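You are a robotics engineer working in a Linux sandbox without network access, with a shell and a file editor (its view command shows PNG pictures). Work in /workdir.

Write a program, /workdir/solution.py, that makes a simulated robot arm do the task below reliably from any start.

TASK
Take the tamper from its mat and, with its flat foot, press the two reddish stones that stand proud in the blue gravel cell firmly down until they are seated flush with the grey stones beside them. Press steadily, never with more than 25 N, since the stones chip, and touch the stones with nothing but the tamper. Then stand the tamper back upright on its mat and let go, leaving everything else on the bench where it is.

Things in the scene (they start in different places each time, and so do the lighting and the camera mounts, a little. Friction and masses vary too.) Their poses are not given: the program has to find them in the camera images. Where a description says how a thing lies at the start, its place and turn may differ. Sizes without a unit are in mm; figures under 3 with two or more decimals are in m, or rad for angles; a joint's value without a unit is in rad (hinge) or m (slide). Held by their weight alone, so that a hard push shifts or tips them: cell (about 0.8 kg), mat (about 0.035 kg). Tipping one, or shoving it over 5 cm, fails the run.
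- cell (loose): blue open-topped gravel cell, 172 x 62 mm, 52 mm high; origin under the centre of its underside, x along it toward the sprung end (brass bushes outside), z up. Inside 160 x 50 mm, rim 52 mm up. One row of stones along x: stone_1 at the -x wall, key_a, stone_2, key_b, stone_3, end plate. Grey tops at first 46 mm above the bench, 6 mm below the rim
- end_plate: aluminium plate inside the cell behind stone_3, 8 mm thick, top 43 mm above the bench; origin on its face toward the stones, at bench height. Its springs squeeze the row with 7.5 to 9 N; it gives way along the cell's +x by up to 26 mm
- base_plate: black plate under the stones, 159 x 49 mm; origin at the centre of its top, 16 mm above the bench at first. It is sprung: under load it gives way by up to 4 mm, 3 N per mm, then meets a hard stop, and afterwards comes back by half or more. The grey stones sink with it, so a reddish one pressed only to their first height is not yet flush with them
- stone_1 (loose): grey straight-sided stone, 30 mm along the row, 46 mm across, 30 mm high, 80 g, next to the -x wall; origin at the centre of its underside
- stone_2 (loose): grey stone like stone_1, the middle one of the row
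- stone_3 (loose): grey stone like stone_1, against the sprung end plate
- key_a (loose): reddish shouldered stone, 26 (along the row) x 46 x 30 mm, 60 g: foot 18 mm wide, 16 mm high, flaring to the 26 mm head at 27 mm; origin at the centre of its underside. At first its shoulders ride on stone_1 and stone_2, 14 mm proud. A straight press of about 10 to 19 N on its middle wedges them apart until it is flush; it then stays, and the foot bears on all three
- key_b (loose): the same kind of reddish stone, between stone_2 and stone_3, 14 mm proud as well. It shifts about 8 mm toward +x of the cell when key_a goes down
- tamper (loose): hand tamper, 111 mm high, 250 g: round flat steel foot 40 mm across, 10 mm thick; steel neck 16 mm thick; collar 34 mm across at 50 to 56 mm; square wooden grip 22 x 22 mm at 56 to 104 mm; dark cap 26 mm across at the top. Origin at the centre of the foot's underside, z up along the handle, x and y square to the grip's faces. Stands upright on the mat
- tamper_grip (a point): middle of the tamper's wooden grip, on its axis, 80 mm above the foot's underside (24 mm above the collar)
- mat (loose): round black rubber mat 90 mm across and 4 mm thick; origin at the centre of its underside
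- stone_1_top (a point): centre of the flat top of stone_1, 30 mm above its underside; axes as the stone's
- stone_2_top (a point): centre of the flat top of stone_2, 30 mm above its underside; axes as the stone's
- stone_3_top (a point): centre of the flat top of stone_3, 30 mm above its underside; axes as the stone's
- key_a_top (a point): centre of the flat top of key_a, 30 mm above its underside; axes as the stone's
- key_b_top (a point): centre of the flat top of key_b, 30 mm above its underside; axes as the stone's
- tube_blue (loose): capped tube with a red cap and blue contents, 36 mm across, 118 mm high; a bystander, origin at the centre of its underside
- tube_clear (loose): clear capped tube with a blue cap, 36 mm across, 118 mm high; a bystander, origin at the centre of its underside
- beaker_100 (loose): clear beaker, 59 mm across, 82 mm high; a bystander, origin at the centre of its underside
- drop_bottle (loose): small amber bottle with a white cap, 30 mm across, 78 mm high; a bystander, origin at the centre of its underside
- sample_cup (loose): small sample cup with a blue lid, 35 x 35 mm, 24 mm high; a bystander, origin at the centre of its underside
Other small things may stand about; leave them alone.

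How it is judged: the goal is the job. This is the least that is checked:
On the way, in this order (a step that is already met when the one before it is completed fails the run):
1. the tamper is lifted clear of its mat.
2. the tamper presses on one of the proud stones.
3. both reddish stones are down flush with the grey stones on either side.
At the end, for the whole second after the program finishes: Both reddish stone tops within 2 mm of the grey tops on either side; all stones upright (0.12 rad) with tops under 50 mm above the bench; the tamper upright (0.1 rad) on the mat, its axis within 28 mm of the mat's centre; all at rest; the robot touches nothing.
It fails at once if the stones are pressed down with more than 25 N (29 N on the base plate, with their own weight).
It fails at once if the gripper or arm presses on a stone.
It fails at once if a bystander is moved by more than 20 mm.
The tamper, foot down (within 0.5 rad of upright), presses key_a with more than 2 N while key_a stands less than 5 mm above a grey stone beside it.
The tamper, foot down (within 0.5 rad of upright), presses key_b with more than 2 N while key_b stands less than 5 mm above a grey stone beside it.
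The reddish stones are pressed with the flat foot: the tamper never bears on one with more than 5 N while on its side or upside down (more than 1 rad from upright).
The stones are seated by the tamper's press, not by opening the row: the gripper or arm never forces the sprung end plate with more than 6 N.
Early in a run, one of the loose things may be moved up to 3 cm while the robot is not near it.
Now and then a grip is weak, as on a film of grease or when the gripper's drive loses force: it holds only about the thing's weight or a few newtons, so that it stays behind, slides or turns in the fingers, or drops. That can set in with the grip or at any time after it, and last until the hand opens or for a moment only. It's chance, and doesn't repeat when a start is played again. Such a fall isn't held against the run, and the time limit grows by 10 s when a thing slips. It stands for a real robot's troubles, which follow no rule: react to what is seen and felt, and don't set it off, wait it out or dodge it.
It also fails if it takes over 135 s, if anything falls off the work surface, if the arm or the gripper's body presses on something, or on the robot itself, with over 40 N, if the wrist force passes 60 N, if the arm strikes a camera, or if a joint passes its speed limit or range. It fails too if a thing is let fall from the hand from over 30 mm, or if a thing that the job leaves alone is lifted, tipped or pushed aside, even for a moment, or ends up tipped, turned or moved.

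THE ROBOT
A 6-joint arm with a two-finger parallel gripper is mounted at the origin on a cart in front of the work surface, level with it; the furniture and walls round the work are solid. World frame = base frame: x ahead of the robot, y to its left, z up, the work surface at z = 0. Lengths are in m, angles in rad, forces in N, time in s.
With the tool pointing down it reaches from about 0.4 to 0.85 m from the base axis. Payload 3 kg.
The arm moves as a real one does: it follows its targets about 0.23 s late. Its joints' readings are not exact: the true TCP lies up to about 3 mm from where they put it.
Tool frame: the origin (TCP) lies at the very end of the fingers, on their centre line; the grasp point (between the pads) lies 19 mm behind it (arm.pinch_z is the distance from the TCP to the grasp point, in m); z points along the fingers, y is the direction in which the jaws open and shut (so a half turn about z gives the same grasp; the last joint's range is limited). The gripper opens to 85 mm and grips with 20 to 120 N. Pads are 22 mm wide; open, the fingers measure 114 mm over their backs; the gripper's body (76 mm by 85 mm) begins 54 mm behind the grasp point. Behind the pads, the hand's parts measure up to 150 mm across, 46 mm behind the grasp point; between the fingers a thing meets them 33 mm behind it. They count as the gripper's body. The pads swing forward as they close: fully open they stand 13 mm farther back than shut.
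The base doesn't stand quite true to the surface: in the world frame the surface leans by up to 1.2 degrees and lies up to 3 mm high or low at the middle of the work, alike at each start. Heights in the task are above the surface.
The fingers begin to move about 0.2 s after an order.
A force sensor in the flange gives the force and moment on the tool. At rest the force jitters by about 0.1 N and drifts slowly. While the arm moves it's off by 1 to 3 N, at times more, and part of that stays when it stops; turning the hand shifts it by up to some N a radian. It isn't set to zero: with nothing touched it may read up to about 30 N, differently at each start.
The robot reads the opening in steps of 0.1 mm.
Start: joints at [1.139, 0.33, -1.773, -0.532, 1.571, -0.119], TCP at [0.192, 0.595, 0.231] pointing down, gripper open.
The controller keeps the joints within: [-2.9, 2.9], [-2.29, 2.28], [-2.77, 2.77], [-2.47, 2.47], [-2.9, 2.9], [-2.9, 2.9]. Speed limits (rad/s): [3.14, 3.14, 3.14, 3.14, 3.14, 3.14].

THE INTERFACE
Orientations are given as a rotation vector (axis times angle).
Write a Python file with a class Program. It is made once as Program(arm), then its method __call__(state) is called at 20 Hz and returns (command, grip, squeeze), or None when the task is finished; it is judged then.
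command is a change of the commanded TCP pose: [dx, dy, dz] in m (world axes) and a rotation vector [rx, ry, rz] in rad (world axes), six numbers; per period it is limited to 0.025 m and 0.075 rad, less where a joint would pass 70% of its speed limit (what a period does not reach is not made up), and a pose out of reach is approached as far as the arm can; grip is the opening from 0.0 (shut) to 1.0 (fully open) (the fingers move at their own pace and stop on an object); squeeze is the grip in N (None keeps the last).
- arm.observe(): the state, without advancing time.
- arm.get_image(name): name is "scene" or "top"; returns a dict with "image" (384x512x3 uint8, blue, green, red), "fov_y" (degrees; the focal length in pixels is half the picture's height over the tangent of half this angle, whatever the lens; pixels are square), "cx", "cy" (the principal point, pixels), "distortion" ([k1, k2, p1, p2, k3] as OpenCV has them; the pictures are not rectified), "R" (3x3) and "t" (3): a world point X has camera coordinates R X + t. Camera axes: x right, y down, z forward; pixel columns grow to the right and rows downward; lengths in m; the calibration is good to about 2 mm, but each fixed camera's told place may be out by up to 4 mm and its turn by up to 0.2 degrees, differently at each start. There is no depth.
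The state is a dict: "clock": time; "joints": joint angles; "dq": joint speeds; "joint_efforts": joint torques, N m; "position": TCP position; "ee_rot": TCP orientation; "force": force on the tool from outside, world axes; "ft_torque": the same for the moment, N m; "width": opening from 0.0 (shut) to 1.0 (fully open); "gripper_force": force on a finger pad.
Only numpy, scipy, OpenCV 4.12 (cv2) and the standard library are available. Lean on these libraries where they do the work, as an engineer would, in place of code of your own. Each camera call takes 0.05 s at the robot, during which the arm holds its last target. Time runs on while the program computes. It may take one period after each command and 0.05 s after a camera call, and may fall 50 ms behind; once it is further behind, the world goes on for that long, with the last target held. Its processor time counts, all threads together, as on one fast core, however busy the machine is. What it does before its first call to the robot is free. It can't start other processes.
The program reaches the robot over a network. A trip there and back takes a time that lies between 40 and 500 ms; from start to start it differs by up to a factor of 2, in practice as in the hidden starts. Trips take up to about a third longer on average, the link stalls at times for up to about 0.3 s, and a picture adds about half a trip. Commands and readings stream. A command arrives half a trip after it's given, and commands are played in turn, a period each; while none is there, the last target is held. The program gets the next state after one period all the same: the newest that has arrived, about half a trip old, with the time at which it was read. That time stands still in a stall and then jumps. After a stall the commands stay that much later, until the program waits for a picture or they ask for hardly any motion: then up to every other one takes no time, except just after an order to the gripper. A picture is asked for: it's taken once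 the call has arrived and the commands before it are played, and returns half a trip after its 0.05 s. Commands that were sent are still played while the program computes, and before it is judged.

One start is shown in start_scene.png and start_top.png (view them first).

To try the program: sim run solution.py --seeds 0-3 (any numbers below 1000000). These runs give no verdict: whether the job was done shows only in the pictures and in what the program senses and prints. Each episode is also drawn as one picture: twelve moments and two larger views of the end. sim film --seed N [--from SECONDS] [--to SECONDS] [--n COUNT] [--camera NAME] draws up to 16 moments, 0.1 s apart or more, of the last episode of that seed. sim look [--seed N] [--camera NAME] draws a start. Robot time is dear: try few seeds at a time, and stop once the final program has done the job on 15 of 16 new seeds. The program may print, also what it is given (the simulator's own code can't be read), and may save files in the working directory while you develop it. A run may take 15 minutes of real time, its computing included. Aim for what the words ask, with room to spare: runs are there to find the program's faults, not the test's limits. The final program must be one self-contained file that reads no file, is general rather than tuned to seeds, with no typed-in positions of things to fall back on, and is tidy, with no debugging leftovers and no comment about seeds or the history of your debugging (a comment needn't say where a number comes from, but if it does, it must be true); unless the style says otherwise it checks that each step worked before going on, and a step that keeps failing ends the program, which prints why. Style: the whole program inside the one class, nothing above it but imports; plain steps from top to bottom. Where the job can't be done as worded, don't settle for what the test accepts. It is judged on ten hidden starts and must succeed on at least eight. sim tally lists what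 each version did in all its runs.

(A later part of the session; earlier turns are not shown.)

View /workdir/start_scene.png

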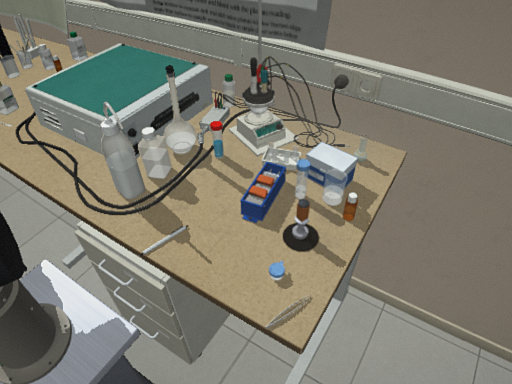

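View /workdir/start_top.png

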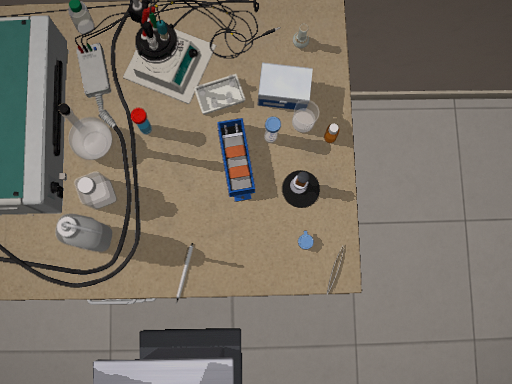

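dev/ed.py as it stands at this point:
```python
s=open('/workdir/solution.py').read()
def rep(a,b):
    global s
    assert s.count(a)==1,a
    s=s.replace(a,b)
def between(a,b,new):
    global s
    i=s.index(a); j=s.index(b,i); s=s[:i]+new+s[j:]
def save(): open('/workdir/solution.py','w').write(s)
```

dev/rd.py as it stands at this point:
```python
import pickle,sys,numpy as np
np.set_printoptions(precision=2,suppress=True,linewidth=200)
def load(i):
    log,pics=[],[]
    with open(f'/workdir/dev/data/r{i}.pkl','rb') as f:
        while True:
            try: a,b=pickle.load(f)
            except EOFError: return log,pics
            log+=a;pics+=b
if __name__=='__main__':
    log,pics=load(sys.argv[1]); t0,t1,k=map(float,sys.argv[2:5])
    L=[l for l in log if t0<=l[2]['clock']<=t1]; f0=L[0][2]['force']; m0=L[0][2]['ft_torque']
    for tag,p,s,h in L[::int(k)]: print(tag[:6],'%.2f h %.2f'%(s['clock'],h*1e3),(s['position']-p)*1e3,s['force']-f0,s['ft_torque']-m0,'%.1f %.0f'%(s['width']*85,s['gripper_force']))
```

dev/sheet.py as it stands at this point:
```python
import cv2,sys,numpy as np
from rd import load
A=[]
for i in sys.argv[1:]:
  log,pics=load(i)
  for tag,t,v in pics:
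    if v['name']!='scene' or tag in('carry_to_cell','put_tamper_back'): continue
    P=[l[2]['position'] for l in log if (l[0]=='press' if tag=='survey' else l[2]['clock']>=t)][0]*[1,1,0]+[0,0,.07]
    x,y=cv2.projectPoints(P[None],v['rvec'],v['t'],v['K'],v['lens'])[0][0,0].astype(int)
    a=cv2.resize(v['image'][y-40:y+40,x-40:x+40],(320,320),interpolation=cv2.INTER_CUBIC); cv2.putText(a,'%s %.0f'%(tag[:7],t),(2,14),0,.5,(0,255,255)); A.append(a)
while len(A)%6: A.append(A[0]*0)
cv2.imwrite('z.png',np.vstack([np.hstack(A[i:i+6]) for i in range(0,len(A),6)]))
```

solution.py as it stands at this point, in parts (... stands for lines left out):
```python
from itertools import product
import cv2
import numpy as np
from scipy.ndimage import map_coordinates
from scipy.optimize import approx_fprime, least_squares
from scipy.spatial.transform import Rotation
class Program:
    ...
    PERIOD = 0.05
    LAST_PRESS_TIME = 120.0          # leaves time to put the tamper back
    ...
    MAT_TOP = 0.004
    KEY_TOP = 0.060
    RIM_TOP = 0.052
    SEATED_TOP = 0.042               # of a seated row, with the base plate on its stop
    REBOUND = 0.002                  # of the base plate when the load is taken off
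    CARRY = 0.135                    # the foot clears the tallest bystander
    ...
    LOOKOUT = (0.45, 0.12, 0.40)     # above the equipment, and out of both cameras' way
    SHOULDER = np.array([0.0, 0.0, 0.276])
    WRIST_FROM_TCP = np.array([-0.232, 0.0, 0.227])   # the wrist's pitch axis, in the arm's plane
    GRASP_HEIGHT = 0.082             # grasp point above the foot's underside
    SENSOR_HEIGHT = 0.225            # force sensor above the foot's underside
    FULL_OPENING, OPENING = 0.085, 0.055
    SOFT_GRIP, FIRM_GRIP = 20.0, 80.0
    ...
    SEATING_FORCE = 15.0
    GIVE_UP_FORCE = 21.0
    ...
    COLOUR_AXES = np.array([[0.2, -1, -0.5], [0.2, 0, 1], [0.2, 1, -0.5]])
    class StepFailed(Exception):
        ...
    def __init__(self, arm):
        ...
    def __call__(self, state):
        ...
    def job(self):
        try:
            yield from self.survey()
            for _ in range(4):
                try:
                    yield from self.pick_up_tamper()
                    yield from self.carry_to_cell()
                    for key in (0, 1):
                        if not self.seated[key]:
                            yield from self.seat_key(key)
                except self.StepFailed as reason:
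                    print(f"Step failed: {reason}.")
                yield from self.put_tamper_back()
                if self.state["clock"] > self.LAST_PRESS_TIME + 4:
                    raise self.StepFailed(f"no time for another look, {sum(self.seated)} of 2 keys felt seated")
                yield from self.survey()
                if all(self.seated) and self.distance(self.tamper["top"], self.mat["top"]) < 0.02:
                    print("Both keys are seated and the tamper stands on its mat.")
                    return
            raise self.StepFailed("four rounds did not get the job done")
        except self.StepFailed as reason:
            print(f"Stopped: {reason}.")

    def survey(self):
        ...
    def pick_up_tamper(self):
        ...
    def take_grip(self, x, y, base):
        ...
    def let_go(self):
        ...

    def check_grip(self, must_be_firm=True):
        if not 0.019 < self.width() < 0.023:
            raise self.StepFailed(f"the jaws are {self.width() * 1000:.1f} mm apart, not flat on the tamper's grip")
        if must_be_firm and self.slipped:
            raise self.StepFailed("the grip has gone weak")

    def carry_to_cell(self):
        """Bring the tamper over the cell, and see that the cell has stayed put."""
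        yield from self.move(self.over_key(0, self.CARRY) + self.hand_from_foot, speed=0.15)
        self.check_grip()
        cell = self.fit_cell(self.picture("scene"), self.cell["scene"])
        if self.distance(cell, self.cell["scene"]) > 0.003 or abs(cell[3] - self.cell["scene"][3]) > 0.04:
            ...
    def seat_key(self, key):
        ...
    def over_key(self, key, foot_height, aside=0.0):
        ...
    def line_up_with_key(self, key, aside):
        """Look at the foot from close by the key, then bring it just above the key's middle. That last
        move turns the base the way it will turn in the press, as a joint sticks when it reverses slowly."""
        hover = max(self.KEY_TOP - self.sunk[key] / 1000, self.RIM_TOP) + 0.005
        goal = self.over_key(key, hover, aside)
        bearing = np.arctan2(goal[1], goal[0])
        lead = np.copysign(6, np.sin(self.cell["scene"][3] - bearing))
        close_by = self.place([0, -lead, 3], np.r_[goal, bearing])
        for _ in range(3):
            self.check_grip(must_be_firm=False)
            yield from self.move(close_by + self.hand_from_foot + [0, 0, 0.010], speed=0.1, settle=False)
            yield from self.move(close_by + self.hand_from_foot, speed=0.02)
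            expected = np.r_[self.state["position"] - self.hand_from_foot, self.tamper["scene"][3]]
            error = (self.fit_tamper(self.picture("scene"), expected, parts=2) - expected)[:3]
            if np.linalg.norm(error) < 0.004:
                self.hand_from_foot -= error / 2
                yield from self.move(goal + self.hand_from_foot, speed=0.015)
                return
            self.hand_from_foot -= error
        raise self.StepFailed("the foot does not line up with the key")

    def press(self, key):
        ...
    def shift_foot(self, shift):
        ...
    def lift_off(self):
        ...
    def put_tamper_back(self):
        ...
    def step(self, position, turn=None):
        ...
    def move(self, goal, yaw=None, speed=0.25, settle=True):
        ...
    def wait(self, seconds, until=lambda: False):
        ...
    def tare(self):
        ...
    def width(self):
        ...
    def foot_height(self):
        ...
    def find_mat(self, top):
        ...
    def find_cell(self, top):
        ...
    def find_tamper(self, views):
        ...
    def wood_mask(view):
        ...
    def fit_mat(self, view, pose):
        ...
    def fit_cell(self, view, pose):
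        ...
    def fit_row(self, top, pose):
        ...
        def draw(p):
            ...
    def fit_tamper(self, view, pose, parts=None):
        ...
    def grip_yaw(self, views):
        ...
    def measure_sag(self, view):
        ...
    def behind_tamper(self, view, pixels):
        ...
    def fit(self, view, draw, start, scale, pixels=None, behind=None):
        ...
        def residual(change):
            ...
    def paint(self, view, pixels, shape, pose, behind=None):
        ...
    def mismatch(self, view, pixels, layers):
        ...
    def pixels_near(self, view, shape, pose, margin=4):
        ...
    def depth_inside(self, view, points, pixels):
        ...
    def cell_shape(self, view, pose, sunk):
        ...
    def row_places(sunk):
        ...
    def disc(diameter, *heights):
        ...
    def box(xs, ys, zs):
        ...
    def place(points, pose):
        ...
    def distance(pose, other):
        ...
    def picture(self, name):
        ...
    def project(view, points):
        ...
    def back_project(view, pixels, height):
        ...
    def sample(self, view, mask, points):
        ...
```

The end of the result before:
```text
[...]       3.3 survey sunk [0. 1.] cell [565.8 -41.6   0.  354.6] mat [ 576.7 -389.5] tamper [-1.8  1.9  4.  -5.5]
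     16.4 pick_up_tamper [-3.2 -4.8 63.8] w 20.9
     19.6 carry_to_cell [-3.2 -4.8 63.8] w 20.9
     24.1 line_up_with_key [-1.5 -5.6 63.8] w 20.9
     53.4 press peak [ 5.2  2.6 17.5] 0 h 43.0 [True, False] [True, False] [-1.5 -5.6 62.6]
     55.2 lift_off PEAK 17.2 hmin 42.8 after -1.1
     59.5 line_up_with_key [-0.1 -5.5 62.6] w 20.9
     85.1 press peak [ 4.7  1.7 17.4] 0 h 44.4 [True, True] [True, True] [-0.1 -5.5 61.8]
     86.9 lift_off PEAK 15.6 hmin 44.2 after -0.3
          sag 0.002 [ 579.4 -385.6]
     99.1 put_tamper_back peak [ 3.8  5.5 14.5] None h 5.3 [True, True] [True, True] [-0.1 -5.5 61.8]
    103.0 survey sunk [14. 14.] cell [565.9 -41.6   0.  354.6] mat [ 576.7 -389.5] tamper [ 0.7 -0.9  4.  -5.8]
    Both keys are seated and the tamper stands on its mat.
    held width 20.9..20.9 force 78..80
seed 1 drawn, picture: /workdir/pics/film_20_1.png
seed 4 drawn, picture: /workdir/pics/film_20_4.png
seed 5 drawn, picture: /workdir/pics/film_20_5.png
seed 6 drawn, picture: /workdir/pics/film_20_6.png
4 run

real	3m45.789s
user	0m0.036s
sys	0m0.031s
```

```bash
cd /workdir/dev; python3 - <<'E'
from ed import *
rep('''            if np.linalg.norm(error) < 0.004:
                self.hand_from_foot -= error / 2
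''','''            if np.linalg.norm(error) < 0.007:
                self.hand_from_foot -= error / 3     # it showed more clearly against the mat than it does here
''')
save()
E
cat > inject.txt <<'E'

Traced=Program
class Program(Traced):
    id=None; t_inj=None
    def __call__(self,s):
        c=s['clock']; mode={'182829':'weak','208504':'hoverdrop','177732':'probe','184941':'flydrop'}.get(self.id)
        if self.t_inj is None:
            if mode=='weak' and self.tag=='press' and self.foot_height()<.051: self.t_inj=c
            if mode=='hoverdrop' and self.tag=='press' and self.seated[0]: self.t_inj=c
            if mode=='flydrop' and self.tag=='carry_to_cell' and self.target[1]>-.29: self.t_inj=c
            if self.t_inj: print('INJECT',mode,c)
        on=self.t_inj is not None and c<self.t_inj+.6
        if on and mode=='weak': s=dict(s,gripper_force=15.)
        r=super().__call__(s)
        if on and 'drop' in mode: r=(r[0],.4,r[2])
        return r
    def seat_key(self,k):
        yield from super().seat_key(k)
        if k==1 and self.id=='177732':
            for name,x in (('s1+ka',-47),('ka+s2',-22),('s2+kb',3),('s3',55)):
                p=self.place([x,0,58],self.cell['scene'])+self.hand_from_foot
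                yield from self.move(p,speed=.08,settle=False); yield from self.move(p-[0,0,.009],speed=.02)
                f,_=yield from self.tare()
                while self.state['force'][2]-f[2]<2: yield self.shift_foot(np.array([0,0,-.00005]))
                print('PROBE',name,'%.2f'%(self.foot_height()*1e3))
                yield from self.move(p,yaw=self.tamper['scene'][3],settle=False)
E
cd ..; cat solution.py dev/wrap.txt dev/inject.txt > dev/injected.py; sim run dev/injected.py --seeds 0,7,2,3
```

```text
seed 0: ran (120.47 s, 2.42 s of it while the program computed)
  peaks (forces smoothed over 0.04 s; joint_speed as a share of its limit): {'wrist_N': 28.86, 'joint_speed': 0.58}
  printed:
    id 182829
      3.3 survey sunk [0.  0.6] cell [ 598.3 -185.5    0.   337.7] mat [ 397.4 -229.9] tamper [-1.7  4.2  4.  80. ]
    The grip is weak; gripping again.
     20.6 pick_up_tamper [ 0.4  0.1 64. ] w 21.0
     22.8 carry_to_cell [ 0.4  0.1 64. ] w 21.0
     27.8 line_up_with_key [ 0.6  0.9 64. ] w 21.0
    INJECT weak 40.4917
     40.5 press peak [ 2.   1.5 15.1] 0 h 50.9 [False, False] [False, False] [ 0.6  0.9 66.8]
    The grip has gone weak; gripping the tamper anew where it stands.
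     46.6 lift_off PEAK 7.3 hmin 53.0 after -0.5
    Key a is not seated yet.
     52.0 line_up_with_key [ 0.7  1.3 67.1] w 20.9
     66.3 press peak [ 6.2  4.4 14.8] 0 h 44.1 [True, False] [True, False] [ 0.7  1.3 67.1]
     68.1 lift_off PEAK 19.3 hmin 44.1 after -10.7
     72.7 line_up_with_key [ 0.8  1.3 67.1] w 20.9
     95.9 press peak [ 2.9  1.4 15.3] 0 h 43.9 [True, True] [True, True] [ 0.8  1.3 68.6]
     97.8 lift_off PEAK 15.6 hmin 43.7 after -0.7
          sag 0.0 [ 392.3 -232.6]
    112.8 put_tamper_back peak [10.7  7.1 23.4] None h 1.4 [True, True] [True, True] [ 0.8  1.3 68.6]
    116.4 survey sunk [14. 14.] cell [ 598.2 -185.6    0.   337.8] mat [ 397.4 -229.9] tamper [-1.9 -1.3  4.  -7.5]
    Both keys are seated and the tamper stands on its mat.
    held width 20.9..21.0 force 78..82
seed 7: ran (129.58 s, 3.32 s of it while the program computed)
  peaks (forces smoothed over 0.04 s; joint_speed as a share of its limit): {'wrist_N': 14.11, 'joint_speed': 0.36}
  printed:
    id 208504
      3.2 survey sunk [0.  0.4] cell [ 548.7 -156.7    0.   347.6] mat [ 510.3 -257.6] tamper [-6.8  1.6  4.  39.9]
     15.0 pick_up_tamper [ 1.1 -0.9 64. ] w 21.0
     16.5 carry_to_cell [ 1.1 -0.9 64. ] w 21.0
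     20.7 line_up_with_key [ 1.9 -0.1 64. ] w 21.0
     47.3 press peak [ 4.8  2.4 15.5] 0 h 42.9 [True, False] [True, False] [ 1.9 -0.1 64.3]
     49.0 lift_off PEAK 15.9 hmin 42.8 after -0.9
     52.8 line_up_with_key [ 2.5  0.2 64.3] w 21.0
    INJECT hoverdrop 52.8
     54.9 lift_off PEAK 2.5 hmin 65.0 after -1.6
    Step failed: the jaws are 25.7 mm apart, not flat on the tamper's grip.
          sag 0.01 [ 507.2 -256.9]
     68.8 put_tamper_back peak [ 4.6  3.8 15.1] None h 13.7 [True, False] [True, False] [ 2.5  0.2 64.3]
     72.1 survey sunk [14.   3.2] cell [ 548.3 -156.6    0.   347.6] mat [ 510.3 -257.6] tamper [-0.5  2.7  4.  39.7]
     83.2 pick_up_tamper [ 1.7 -1.  64. ] w 21.0
     84.7 carry_to_cell [ 1.7 -1.  64. ] w 21.0
     89.0 line_up_with_key [ 2.3 -0.6 64. ] w 21.0
    111.1 press peak [ 3.5  3.  14.8] 0 h 43.3 [np.True_, True] [np.True_, True] [ 2.3 -0.6 64. ]
    112.8 lift_off PEAK 15.5 hmin 43.2 after -1.3
          sag 0.004 [ 507.2 -256.9]
    122.8 put_tamper_back peak [ 6.5  3.9 14.8] None h 5.9 [np.True_, True] [np.True_, True] [ 2.3 -0.6 64. ]
    126.1 survey sunk [14. 14.] cell [ 548.7 -156.7    0.   347.6] mat [ 510.3 -257.6] tamper [ 0.   1.4  4.  39.6]
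    Both keys are seated and the tamper stands on its mat.
    held width 20.8..34.0 force 0..81
seed 2: ran (126.97 s, 0.85 s of it while the program computed)
  peaks (forces smoothed over 0.04 s; joint_speed as a share of its limit): {'wrist_N': 13.93, 'joint_speed': 0.28}
  printed:
    id 177732
      3.3 survey sunk [0.  0.5] cell [ 506.8 -116.6    0.   341.4] mat [ 536.5 -251.1] tamper [-7.4 -3.9  4.  16.2]
    The grip is weak; gripping again.
     18.7 pick_up_tamper [ 3.4 -5.3 63.9] w 21.0
     20.6 carry_to_cell [ 3.4 -5.3 63.9] w 21.0
     25.1 line_up_with_key [ 3.7 -5.  63.9] w 21.0
     52.8 press peak [ 3.8  2.7 17.2] 0 h 43.1 [True, False] [True, False] [ 3.7 -5.  63.2]
     54.7 lift_off PEAK 16.1 hmin 43.0 after 0.3
     58.6 line_up_with_key [ 4.4 -4.7 63.2] w 21.0
     84.5 press peak [ 3.5  3.2 16.6] 0 h 44.2 [True, True] [True, True] [ 4.4 -4.7 62. ]
     86.3 lift_off PEAK 15.2 hmin 44.0 after -0.8
    PROBE s1+ka 44.67
    PROBE ka+s2 44.99
    PROBE s2+kb 45.54
    PROBE s3 46.16
          sag 0.004 [ 531.4 -248.7]
    125.3 put_tamper_back peak [4.6 2.8 9. ] None h 5.5 [True, True] [True, True] [ 4.4 -4.7 62. ]
    Stopped: no time for another look, 2 of 2 keys felt seated.
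    held width 21.0..21.0 force 78..80
seed 3: ran (26.67 s, 2.01 s of it while the program computed)
  peaks (forces smoothed over 0.04 s; joint_speed as a share of its limit): {'wrist_N': 5.11, 'joint_speed': 0.28}
  printed:
    id 184941
      3.3 survey sunk [0.  0.4] cell [ 583.4 -181.     0.     4. ] mat [ 597.5 -376.3] tamper [ 2.4 -1.5  4.   8.3]
     16.6 pick_up_tamper [-1.4 -2.7 64. ] w 21.0
    INJECT flydrop 17.275
    Step failed: the jaws are 0.0 mm apart, not flat on the tamper's grip.
     20.5 put_tamper_back peak [0.3 0.5 0.5] None h 136.1 [False, False] [False, False] [-1.4 -2.7 64. ]
    Stopped: no upright tamper is in sight.
    held width 0.0..34.0 force 0..78
seed 0 drawn, picture: /workdir/pics/film_24_0.png
seed 2 drawn, picture: /workdir/pics/film_24_2.png
seed 3 drawn, picture: /workdir/pics/film_24_3.png
seed 7 drawn, picture: /workdir/pics/film_24_7.png
4 run
```

```bash
cd /workdir/dev; python3 rd.py 182829 65.5 70.5 2; python3 - <<'E'
from rd import *
for i in ('182829','177732'):
    log,_=load(i); print([round(l[2]['gripper_force']) for l in log if l[0]=='pick_up_tamper' and l[2]['gripper_force']>0][::2])
E
sim film --seed 0 --from 66 --to 70 --n 8
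```

View /workdir/pics/film_24_3.png

```text
press 65.53 h 44.21 [0.53 0.67 1.69] [0. 0. 0.] [0. 0. 0.] 21.0 81
press 65.63 h 44.18 [0.54 0.67 1.71] [-0.21 -0.11  0.59] [0.01 0.04 0.02] 21.0 81
press 65.73 h 44.16 [0.56 0.66 1.75] [-0.77  0.12  1.2 ] [0.06 0.16 0.01] 21.0 81
press 65.83 h 44.14 [0.58 0.65 1.78] [-1.14  0.03  2.09] [ 0.12  0.26 -0.01] 21.0 81
press 65.93 h 44.14 [0.61 0.64 1.82] [-1.61  0.39  2.99] [ 0.14  0.4  -0.01] 21.0 81
press 66.03 h 44.13 [0.63 0.63 1.86] [-1.94  0.59  3.58] [0.19 0.47 0.02] 21.0 81
press 66.13 h 44.12 [0.64 0.62 1.9 ] [-2.49  0.81  4.31] [ 0.23  0.58 -0.01] 21.0 82
press 66.23 h 44.11 [0.66 0.62 1.94] [-2.62  0.63  5.12] [ 0.26  0.65 -0.01] 21.0 82
lift_o 66.33 h 44.11 [-0.27  1.03 -1.71] [-2.9   1.03  5.88] [ 0.3   0.76 -0.  ] 21.0 82
lift_o 66.43 h 44.10 [-1.17  1.44 -5.38] [-3.42  0.97  6.76] [0.34 0.87 0.  ] 21.0 82
lift_o 66.53 h 44.10 [-2.06  1.84 -9.06] [-3.74  1.1   7.25] [0.37 0.94 0.01] 21.0 82
lift_o 66.63 h 44.09 [ -2.93   2.24 -12.75] [-3.99  1.26  7.82] [0.42 1.02 0.01] 21.0 82
lift_o 66.73 h 44.08 [ -2.58   2.08 -14.97] [-4.46  1.34  8.81] [0.46 1.11 0.01] 21.0 82
lift_o 66.83 h 44.08 [ -1.65   1.66 -20.76] [-4.98  1.54  9.62] [0.49 1.22 0.02] 21.0 82
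lift_o 66.93 h 44.07 [ -0.53   1.16 -27.93] [-4.71  1.74  9.03] [ 0.5   1.22 -0.02] 21.0 82
lift_o 67.03 h 44.08 [  0.38   0.74 -33.71] [-4.79  1.7   9.44] [ 0.49  1.2  -0.  ] 21.0 82
lift_o 67.13 h 44.35 [  0.72   0.51 -35.65] [ 1.77 -1.43 -8.03] [-0.24 -0.35  0.04] 20.9 80
lift_o 67.23 h 46.37 [  1.01  -0.14 -33.63] [  4.61  -5.58 -19.02] [-1.11 -0.92 -0.  ] 20.9 79
lift_o 67.33 h 51.03 [  2.14  -0.71 -28.97] [  3.47  -5.44 -20.4 ] [-1.09 -0.89  0.01] 20.9 79
lift_o 67.43 h 56.05 [  2.53  -0.89 -23.95] [  4.16  -5.36 -20.39] [-1.12 -0.95  0.01] 20.9 79
lift_o 67.53 h 59.21 [ -0.19   0.33 -20.79] [  4.31  -5.58 -21.69] [-1.1  -0.89  0.04] 20.9 79
lift_o 67.63 h 66.04 [ -0.37   0.41 -13.96] [  4.13  -5.11 -20.76] [-1.12 -0.93  0.01] 20.9 79
lift_o 67.73 h 72.77 [-0.17  0.33 -7.23] [  3.97  -5.76 -19.99] [-1.1  -0.93 -0.01] 20.9 79
lift_o 67.83 h 76.93 [-0.31 -0.05 -3.07] [  4.49  -4.98 -19.7 ] [-1.1  -0.93 -0.  ] 20.9 79
lift_o 67.93 h 78.88 [-0.42 -0.24 -1.12] [  3.87  -5.59 -19.7 ] [-1.11 -0.92  0.  ] 20.9 79
lift_o 68.03 h 79.73 [-0.42 -0.24 -0.27] [  3.55  -5.17 -20.28] [-1.1  -0.92 -0.01] 20.9 79
line_u 68.13 h 80.13 [-1.38 -0.03  0.18] [  3.51  -5.14 -20.41] [-1.11 -0.89 -0.  ] 20.9 79
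line_u 68.23 h 80.32 [-8.82  1.73  0.77] [  3.77  -5.28 -20.  ] [-1.12 -0.94 -0.01] 20.9 79
line_u 68.33 h 80.41 [-21.39   4.68   1.54] [  3.82  -5.48 -20.47] [-1.11 -0.93  0.01] 20.9 79
line_u 68.43 h 80.48 [-35.06   7.9    2.33] [  4.18  -5.33 -20.35] [-1.13 -0.93  0.02] 20.9 79
line_u 68.53 h 80.51 [-45.51  10.36   2.92] [  4.02  -5.45 -20.48] [-1.12 -0.92  0.01] 20.9 79
line_u 68.63 h 80.53 [-49.4   11.27   3.14] [  4.02  -5.86 -20.49] [-1.1  -0.93  0.01] 20.9 79
line_u 68.73 h 80.61 [-49.32  11.24   4.02] [  3.8   -5.19 -20.56] [-1.12 -0.91  0.  ] 20.9 79
line_u 68.83 h 82.44 [-47.56  10.45   7.97] [  2.99  -4.64 -21.35] [-1.07 -0.86 -0.  ] 20.9 79
line_u 68.93 h 84.72 [-41.82   7.86  13.05] [  2.7   -4.79 -19.19] [-1.07 -0.86 -0.  ] 20.9 79
line_u 69.03 h 83.44 [-33.31   4.34  14.33] [  3.3   -5.77 -20.29] [-1.14 -0.87  0.  ] 20.9 79
line_u 69.13 h 82.80 [-22.22   1.39  15.21] [  3.57  -4.87 -20.13] [-1.1  -0.94 -0.01] 20.9 79
line_u 69.23 h 82.26 [-12.24  -1.08  14.87] [  3.76  -5.02 -20.02] [-1.12 -0.93  0.01] 20.9 79
line_u 69.33 h 81.17 [-5.84 -2.02 13.79] [  3.4   -5.4  -19.84] [-1.11 -0.92 -0.01] 20.9 79
line_u 69.43 h 79.21 [-2.69 -1.55 11.83] [  4.74  -4.75 -20.15] [-1.1  -0.96 -0.  ] 20.9 79
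line_u 69.53 h 76.32 [-1.68 -0.69  8.93] [  3.88  -5.7  -20.3 ] [-1.11 -0.95  0.  ] 20.9 79
line_u 69.63 h 72.44 [-2.09  0.24  5.06] [  3.1   -5.74 -20.26] [-1.09 -0.84  0.  ] 20.9 78
line_u 69.73 h 70.85 [-0.91  0.15  3.47] [  4.43  -5.49 -19.68] [-1.11 -0.95 -0.  ] 20.9 78
line_u 69.83 h 69.91 [ 0.03 -0.06  2.53] [  4.4   -4.81 -19.8 ] [-1.09 -0.95 -0.01] 20.9 78
line_u 69.93 h 69.47 [ 0.58 -0.19  2.08] [  4.23  -4.84 -19.35] [-1.11 -0.94 -0.01] 20.9 78
line_u 70.03 h 69.33 [ 0.87 -0.29  1.95] [  3.99  -4.96 -19.6 ] [-1.11 -0.91  0.  ] 20.9 78
line_u 70.13 h 69.30 [ 1.03 -0.33  1.92] [  4.24  -4.49 -19.94] [-1.09 -0.94 -0.01] 20.9 78
line_u 70.23 h 69.32 [ 1.12 -0.38  1.93] [  3.89  -5.36 -19.87] [-1.1  -0.92  0.  ] 20.9 78
line_u 70.33 h 69.34 [ 1.16 -0.4   1.95] [  3.76  -5.33 -19.69] [-1.09 -0.91  0.  ] 20.9 78
line_u 70.43 h 69.12 [ 0.98 -0.31  1.74] [  3.86  -4.93 -19.84] [-1.11 -0.95 -0.01] 20.9 78
[0, 27, 27, 26, 26, 26, 36, 36, 36, 36, 36, 36, 36, 36, 36, 36, 36, 36, 36, 36, 36, 36, 36, 35, 35, 35, 35, 2, 27, 27, 27, 27, 27, 79, 78, 78, 78, 78, 78, 78, 78, 78, 78, 78, 78, 78, 78, 78, 78, 78]
[2, 28, 28, 19, 7, 7, 7, 7, 7, 7, 7, 7, 7, 7, 7, 7, 7, 7, 7, 7, 7, 7, 7, 7, 7, 7, 7, 7, 27, 27, 27, 27, 27, 79, 78, 78, 78, 78, 78, 78, 78, 78, 78, 78, 78, 78, 78, 78, 78, 78]
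picture: /workdir/dev/pics/part_0_0.png
```

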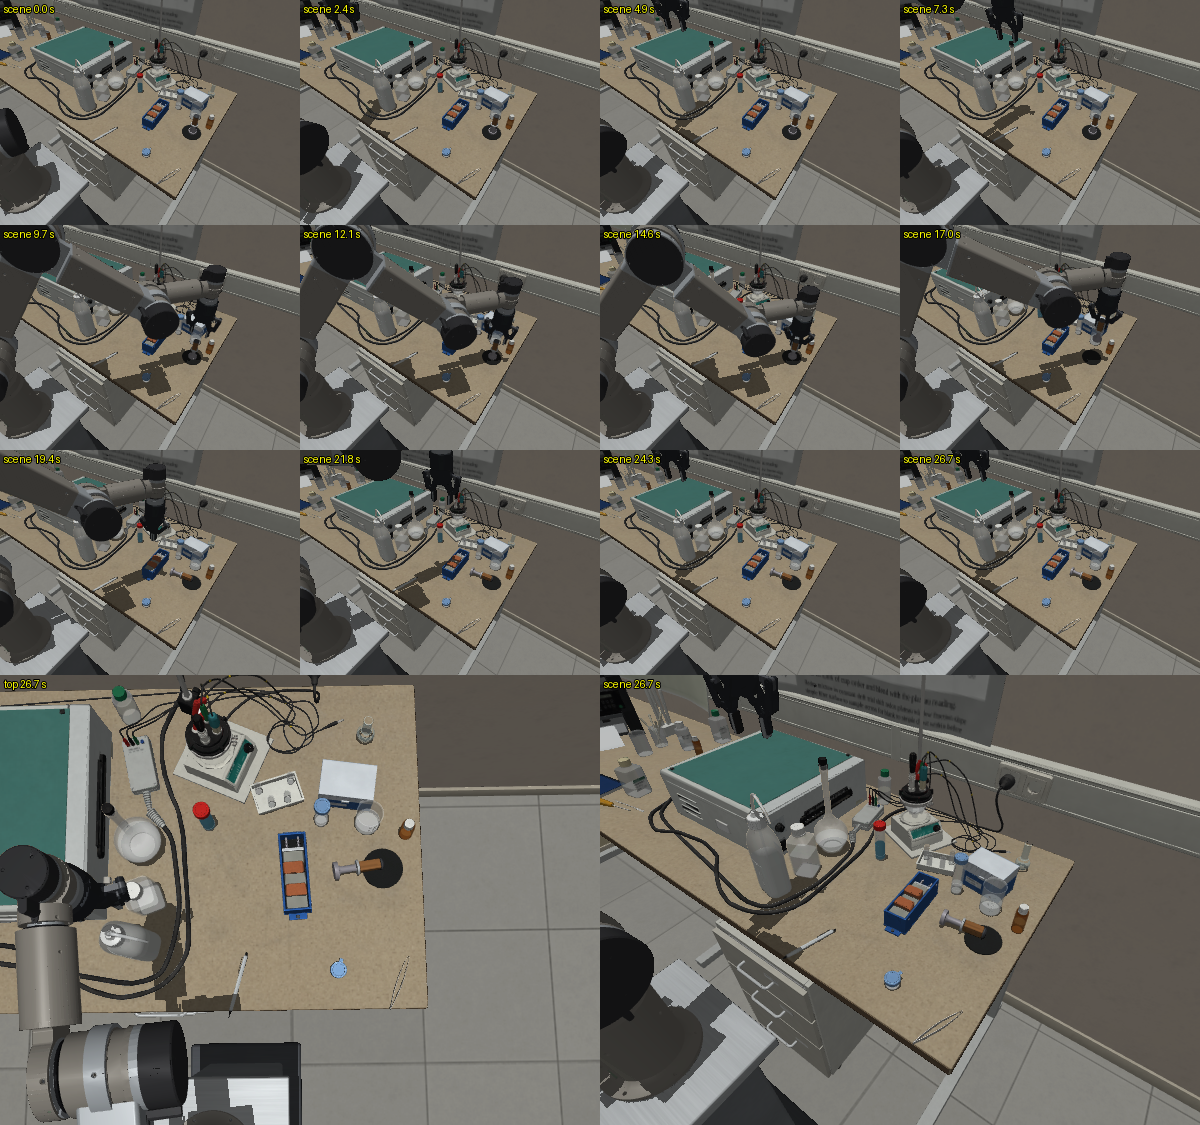

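```bash
cd /workdir/dev; python3 rd.py 182829 27.9 28 9; python3 - <<'E'
from rd import *
log,_=load('182829'); f0=[l for l in log if l[0]=='press'][4][2]['force']
for tag,p,s,h in [l for l in log if 40<l[2]['clock']<66][::6]: print(tag[:6],'%.2f z %.1f h %.2f'%(s['clock'],s['position'][2]*1e3,h*1e3),s['position'][:2]*1e3,s['force']-f0,'%.1f %.0f'%(s['width']*85,s['gripper_force']))
E
python3 sheet.py 182829; rm -rf pics
```

View /workdir/dev/z.png

```text
press 27.94 h 65.56 [0.04 0.49 0.56] [0. 0. 0.] [0. 0. 0.] 21.0 78
press 40.04 z 118.1 h 51.32 [ 560.71 -169.7 ] [-1.54  1.42 13.5 ] 21.0 80
press 40.34 z 117.8 h 51.06 [ 560.79 -169.73] [-1.72  0.96 13.56] 21.0 80
 40.64 z 117.6 h 50.81 [ 560.86 -169.76] [-1.63  1.74 13.92] 21.0 15
 40.94 z 117.4 h 50.57 [ 560.93 -169.79] [-2.33  1.71 14.23] 21.0 15
 41.24 z 116.8 h 50.01 [ 560.84 -169.76] [0.65 0.47 2.99] 28.1 0
 41.54 z 116.5 h 49.75 [ 560.78 -169.72] [0.81 0.16 3.19] 55.0 0
 41.84 z 116.5 h 49.74 [ 560.78 -169.73] [0.62 0.32 2.85] 55.0 0
 42.14 z 116.5 h 49.73 [ 560.77 -169.73] [0.99 0.18 3.31] 55.0 0
 42.44 z 124.5 h 57.73 [ 558.33 -168.63] [ 0.71 -0.48  3.34] 55.0 0
 42.74 z 123.6 h 56.77 [ 560.68 -169.68] [ 0.93 -0.39  2.31] 55.0 0
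 43.04 z 120.9 h 54.16 [ 561.19 -169.92] [ 0.21 -0.13  2.68] 55.0 0
 43.34 z 120.5 h 53.76 [ 561.26 -169.94] [ 0.37 -0.23  2.65] 55.0 0
 43.64 z 120.5 h 53.72 [ 561.28 -169.95] [ 0.54 -0.03  2.95] 55.0 0
 43.94 z 120.5 h 53.73 [ 561.29 -169.95] [ 0.34 -0.19  2.66] 33.1 0
 44.24 z 120.1 h 53.32 [ 560.84 -169.76] [ 1.51 -1.07  7.04] 21.6 27
 44.54 z 120.1 h 53.31 [ 560.84 -169.75] [ 1.57 -1.04  6.65] 21.6 27
 44.84 z 120.0 h 53.26 [ 560.74 -169.7 ] [ 2.39 -1.02  7.16] 21.0 79
lift_o 45.14 z 120.0 h 52.97 [ 560.73 -169.71] [ 2.31 -1.33  7.2 ] 21.0 79
lift_o 45.44 z 120.0 h 52.98 [ 560.73 -169.7 ] [ 2.44 -1.38  7.07] 21.0 79
lift_o 45.74 z 121.5 h 54.45 [ 561.04 -169.84] [ 0.53 -0.11 -0.34] 20.9 78
lift_o 46.04 z 134.1 h 67.08 [ 561.76 -170.17] [ 1.7  -1.11 -0.35] 20.9 78
lift_o 46.34 z 145.2 h 78.16 [ 559.96 -169.36] [ 0.35 -0.11 -0.86] 20.9 78
line_u 46.64 z 147.2 h 80.19 [ 560.36 -169.54] [ 0.72 -0.69 -0.4 ] 20.9 78
line_u 46.94 z 147.5 h 80.49 [ 560.53 -169.62] [ 0.82 -0.44 -0.49] 20.9 78
line_u 47.24 z 147.6 h 80.54 [ 560.46 -169.88] [ 0.38  0.11 -0.69] 20.9 78
line_u 47.54 z 146.1 h 79.06 [ 563.06 -168.97] [ 0.67 -0.43 -0.66] 20.9 78
line_u 47.84 z 137.0 h 69.89 [ 563.19 -165.11] [0.93 0.16 0.81] 20.9 78
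line_u 48.14 z 129.9 h 62.83 [ 562.63 -164.26] [-0.31 -0.66  0.19] 20.9 78
line_u 49.23 z 128.6 h 61.53 [ 562.58 -163.92] [0.79 0.26 0.51] 20.9 78
line_u 49.53 z 128.6 h 61.54 [ 562.6  -163.86] [ 0.82 -0.37  0.65] 20.9 78
line_u 49.83 z 128.5 h 61.45 [ 562.68 -163.89] [ 0.86 -0.32  0.3 ] 20.9 78
line_u 50.13 z 126.9 h 59.83 [ 562.87 -164.44] [-0.65  3.2  10.13] 20.9 80
line_u 50.43 z 126.4 h 59.39 [ 562.81 -165.12] [-0.67  4.43 10.88] 20.9 80
line_u 50.73 z 126.4 h 59.34 [ 562.8 -165.2] [-0.03  4.11 10.43] 20.9 80
line_u 51.03 z 126.4 h 59.34 [ 562.8 -165.2] [ 0.15  4.31 10.57] 20.9 80
line_u 51.33 z 126.4 h 59.33 [ 562.8 -165.2] [ 0.46  4.1  10.42] 20.9 80
line_u 51.63 z 126.4 h 59.35 [ 562.81 -165.2 ] [ 0.28  4.47 10.23] 20.9 80
line_u 51.93 z 126.4 h 59.34 [ 562.8 -165.2] [ 0.28  4.06 10.31] 20.9 80
press 52.23 z 126.4 h 59.33 [ 562.8  -165.19] [ 0.19  4.07 10.36] 20.9 80
press 52.53 z 126.4 h 59.34 [ 562.8  -165.19] [ 0.02  4.06 10.17] 20.9 80
press 52.83 z 126.4 h 59.34 [ 562.8 -165.2] [ 0.25  4.01 10.09] 20.9 80
press 53.13 z 126.4 h 59.34 [ 562.8 -165.2] [ 0.33  3.75 10.21] 20.9 80
press 53.43 z 125.8 h 58.72 [ 562.9  -165.28] [-0.69  3.28 12.71] 20.9 80
press 53.73 z 125.3 h 58.22 [ 562.99 -165.31] [-0.35  1.75 12.26] 21.0 80
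press 54.03 z 124.8 h 57.74 [ 563.09 -165.36] [-0.15  1.34 13.62] 21.0 80
press 54.33 z 124.3 h 57.25 [ 563.18 -165.41] [ 0.26  1.02 14.74] 21.0 80
press 54.63 z 123.8 h 56.78 [ 563.26 -165.46] [ 1.14  0.69 15.32] 21.0 80
press 54.93 z 123.4 h 56.33 [ 563.36 -165.51] [ 1.56  0.77 15.38] 21.0 80
press 55.23 z 122.9 h 55.89 [ 563.47 -165.55] [ 1.58  0.47 15.26] 21.0 80
press 55.53 z 122.4 h 55.36 [ 563.64 -165.63] [ 1.36  0.2  15.34] 21.0 80
press 55.83 z 121.9 h 54.80 [ 563.82 -165.72] [ 0.52  0.25 14.59] 21.0 80
press 56.13 z 121.3 h 54.23 [ 563.87 -166.27] [ 0.74  1.88 14.12] 21.0 80
press 56.43 z 120.7 h 53.66 [ 564.01 -166.48] [ 0.08  1.79 14.11] 21.0 80
press 56.73 z 120.1 h 53.09 [ 564.19 -166.66] [-0.78  2.06 14.5 ] 21.0 80
press 57.03 z 119.6 h 52.51 [ 564.33 -166.82] [-1.87  2.02 14.41] 21.0 80
press 57.33 z 119.0 h 51.93 [ 564.48 -166.98] [-1.71  1.94 13.9 ] 21.0 80
press 57.63 z 118.4 h 51.37 [ 564.63 -167.13] [-1.92  2.07 13.92] 21.0 80
press 57.93 z 117.9 h 50.84 [ 564.81 -167.25] [-1.56  2.68 13.74] 21.0 80
press 58.23 z 117.4 h 50.30 [ 564.97 -167.35] [-1.86  3.03 14.02] 21.0 80
press 58.53 z 116.8 h 49.77 [ 565.12 -167.46] [-1.94  3.92 14.38] 21.0 80
press 58.83 z 116.3 h 49.25 [ 565.29 -167.55] [-1.66  4.76 14.04] 21.0 80
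press 59.13 z 115.8 h 48.73 [ 565.44 -167.63] [-1.76  4.47 14.67] 21.0 80
press 59.43 z 114.5 h 47.43 [ 564.56 -169.47] [2.2  2.17 6.39] 20.9 79
press 59.73 z 113.6 h 46.59 [ 563.9  -171.02] [2.27 2.79 6.61] 20.9 79
press 60.03 z 113.2 h 46.15 [ 563.83 -171.32] [2.32 2.43 6.65] 20.9 79
press 60.33 z 113.1 h 46.04 [ 563.85 -171.34] [1.27 2.87 8.71] 20.9 80
press 60.63 z 113.0 h 45.97 [ 563.88 -171.36] [ 0.23  3.4  10.34] 20.9 80
press 60.93 z 113.0 h 45.94 [ 563.93 -171.38] [-0.99  3.57 12.37] 20.9 80
press 61.23 z 112.9 h 45.85 [ 563.96 -171.4 ] [-1.65  3.41 13.52] 20.9 80
press 61.53 z 112.8 h 45.76 [ 563.99 -171.41] [-2.97  4.14 14.98] 20.9 80
press 61.83 z 112.7 h 45.64 [ 564.01 -171.41] [-2.79  4.58 14.53] 20.9 80
press 62.13 z 112.6 h 45.52 [ 564.02 -171.42] [-3.09  4.81 15.51] 20.9 80
press 62.43 z 112.5 h 45.40 [ 564.02 -171.42] [-3.35  4.38 15.67] 21.0 80
press 62.73 z 112.3 h 45.28 [ 564.02 -171.41] [-3.24  4.55 15.99] 21.0 80
press 63.03 z 112.2 h 45.17 [ 564.02 -171.42] [-3.43  4.56 16.51] 21.0 80
press 63.33 z 112.1 h 45.07 [ 564.03 -171.42] [-3.18  4.56 17.11] 21.0 80
press 63.63 z 112.0 h 44.96 [ 564.01 -171.42] [-2.56  4.05 17.95] 21.0 81
press 63.93 z 111.9 h 44.84 [ 563.99 -171.4 ] [-1.71  4.17 18.38] 21.0 81
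press 64.23 z 111.8 h 44.72 [ 563.97 -171.39] [-1.04  3.74 19.16] 21.0 81
press 64.53 z 111.7 h 44.62 [ 564.03 -171.42] [-3.17  3.94 19.29] 21.0 81
press 64.83 z 111.6 h 44.49 [ 564.01 -171.41] [-1.96  3.86 19.58] 21.0 81
press 65.13 z 111.4 h 44.36 [ 563.98 -171.39] [-1.3   3.51 20.75] 21.0 81
press 65.43 z 111.3 h 44.25 [ 564.04 -171.43] [-3.66  4.81 20.12] 21.0 81
press 65.73 z 111.2 h 44.16 [ 564.06 -171.44] [-4.18  5.02 21.23] 21.0 81
```

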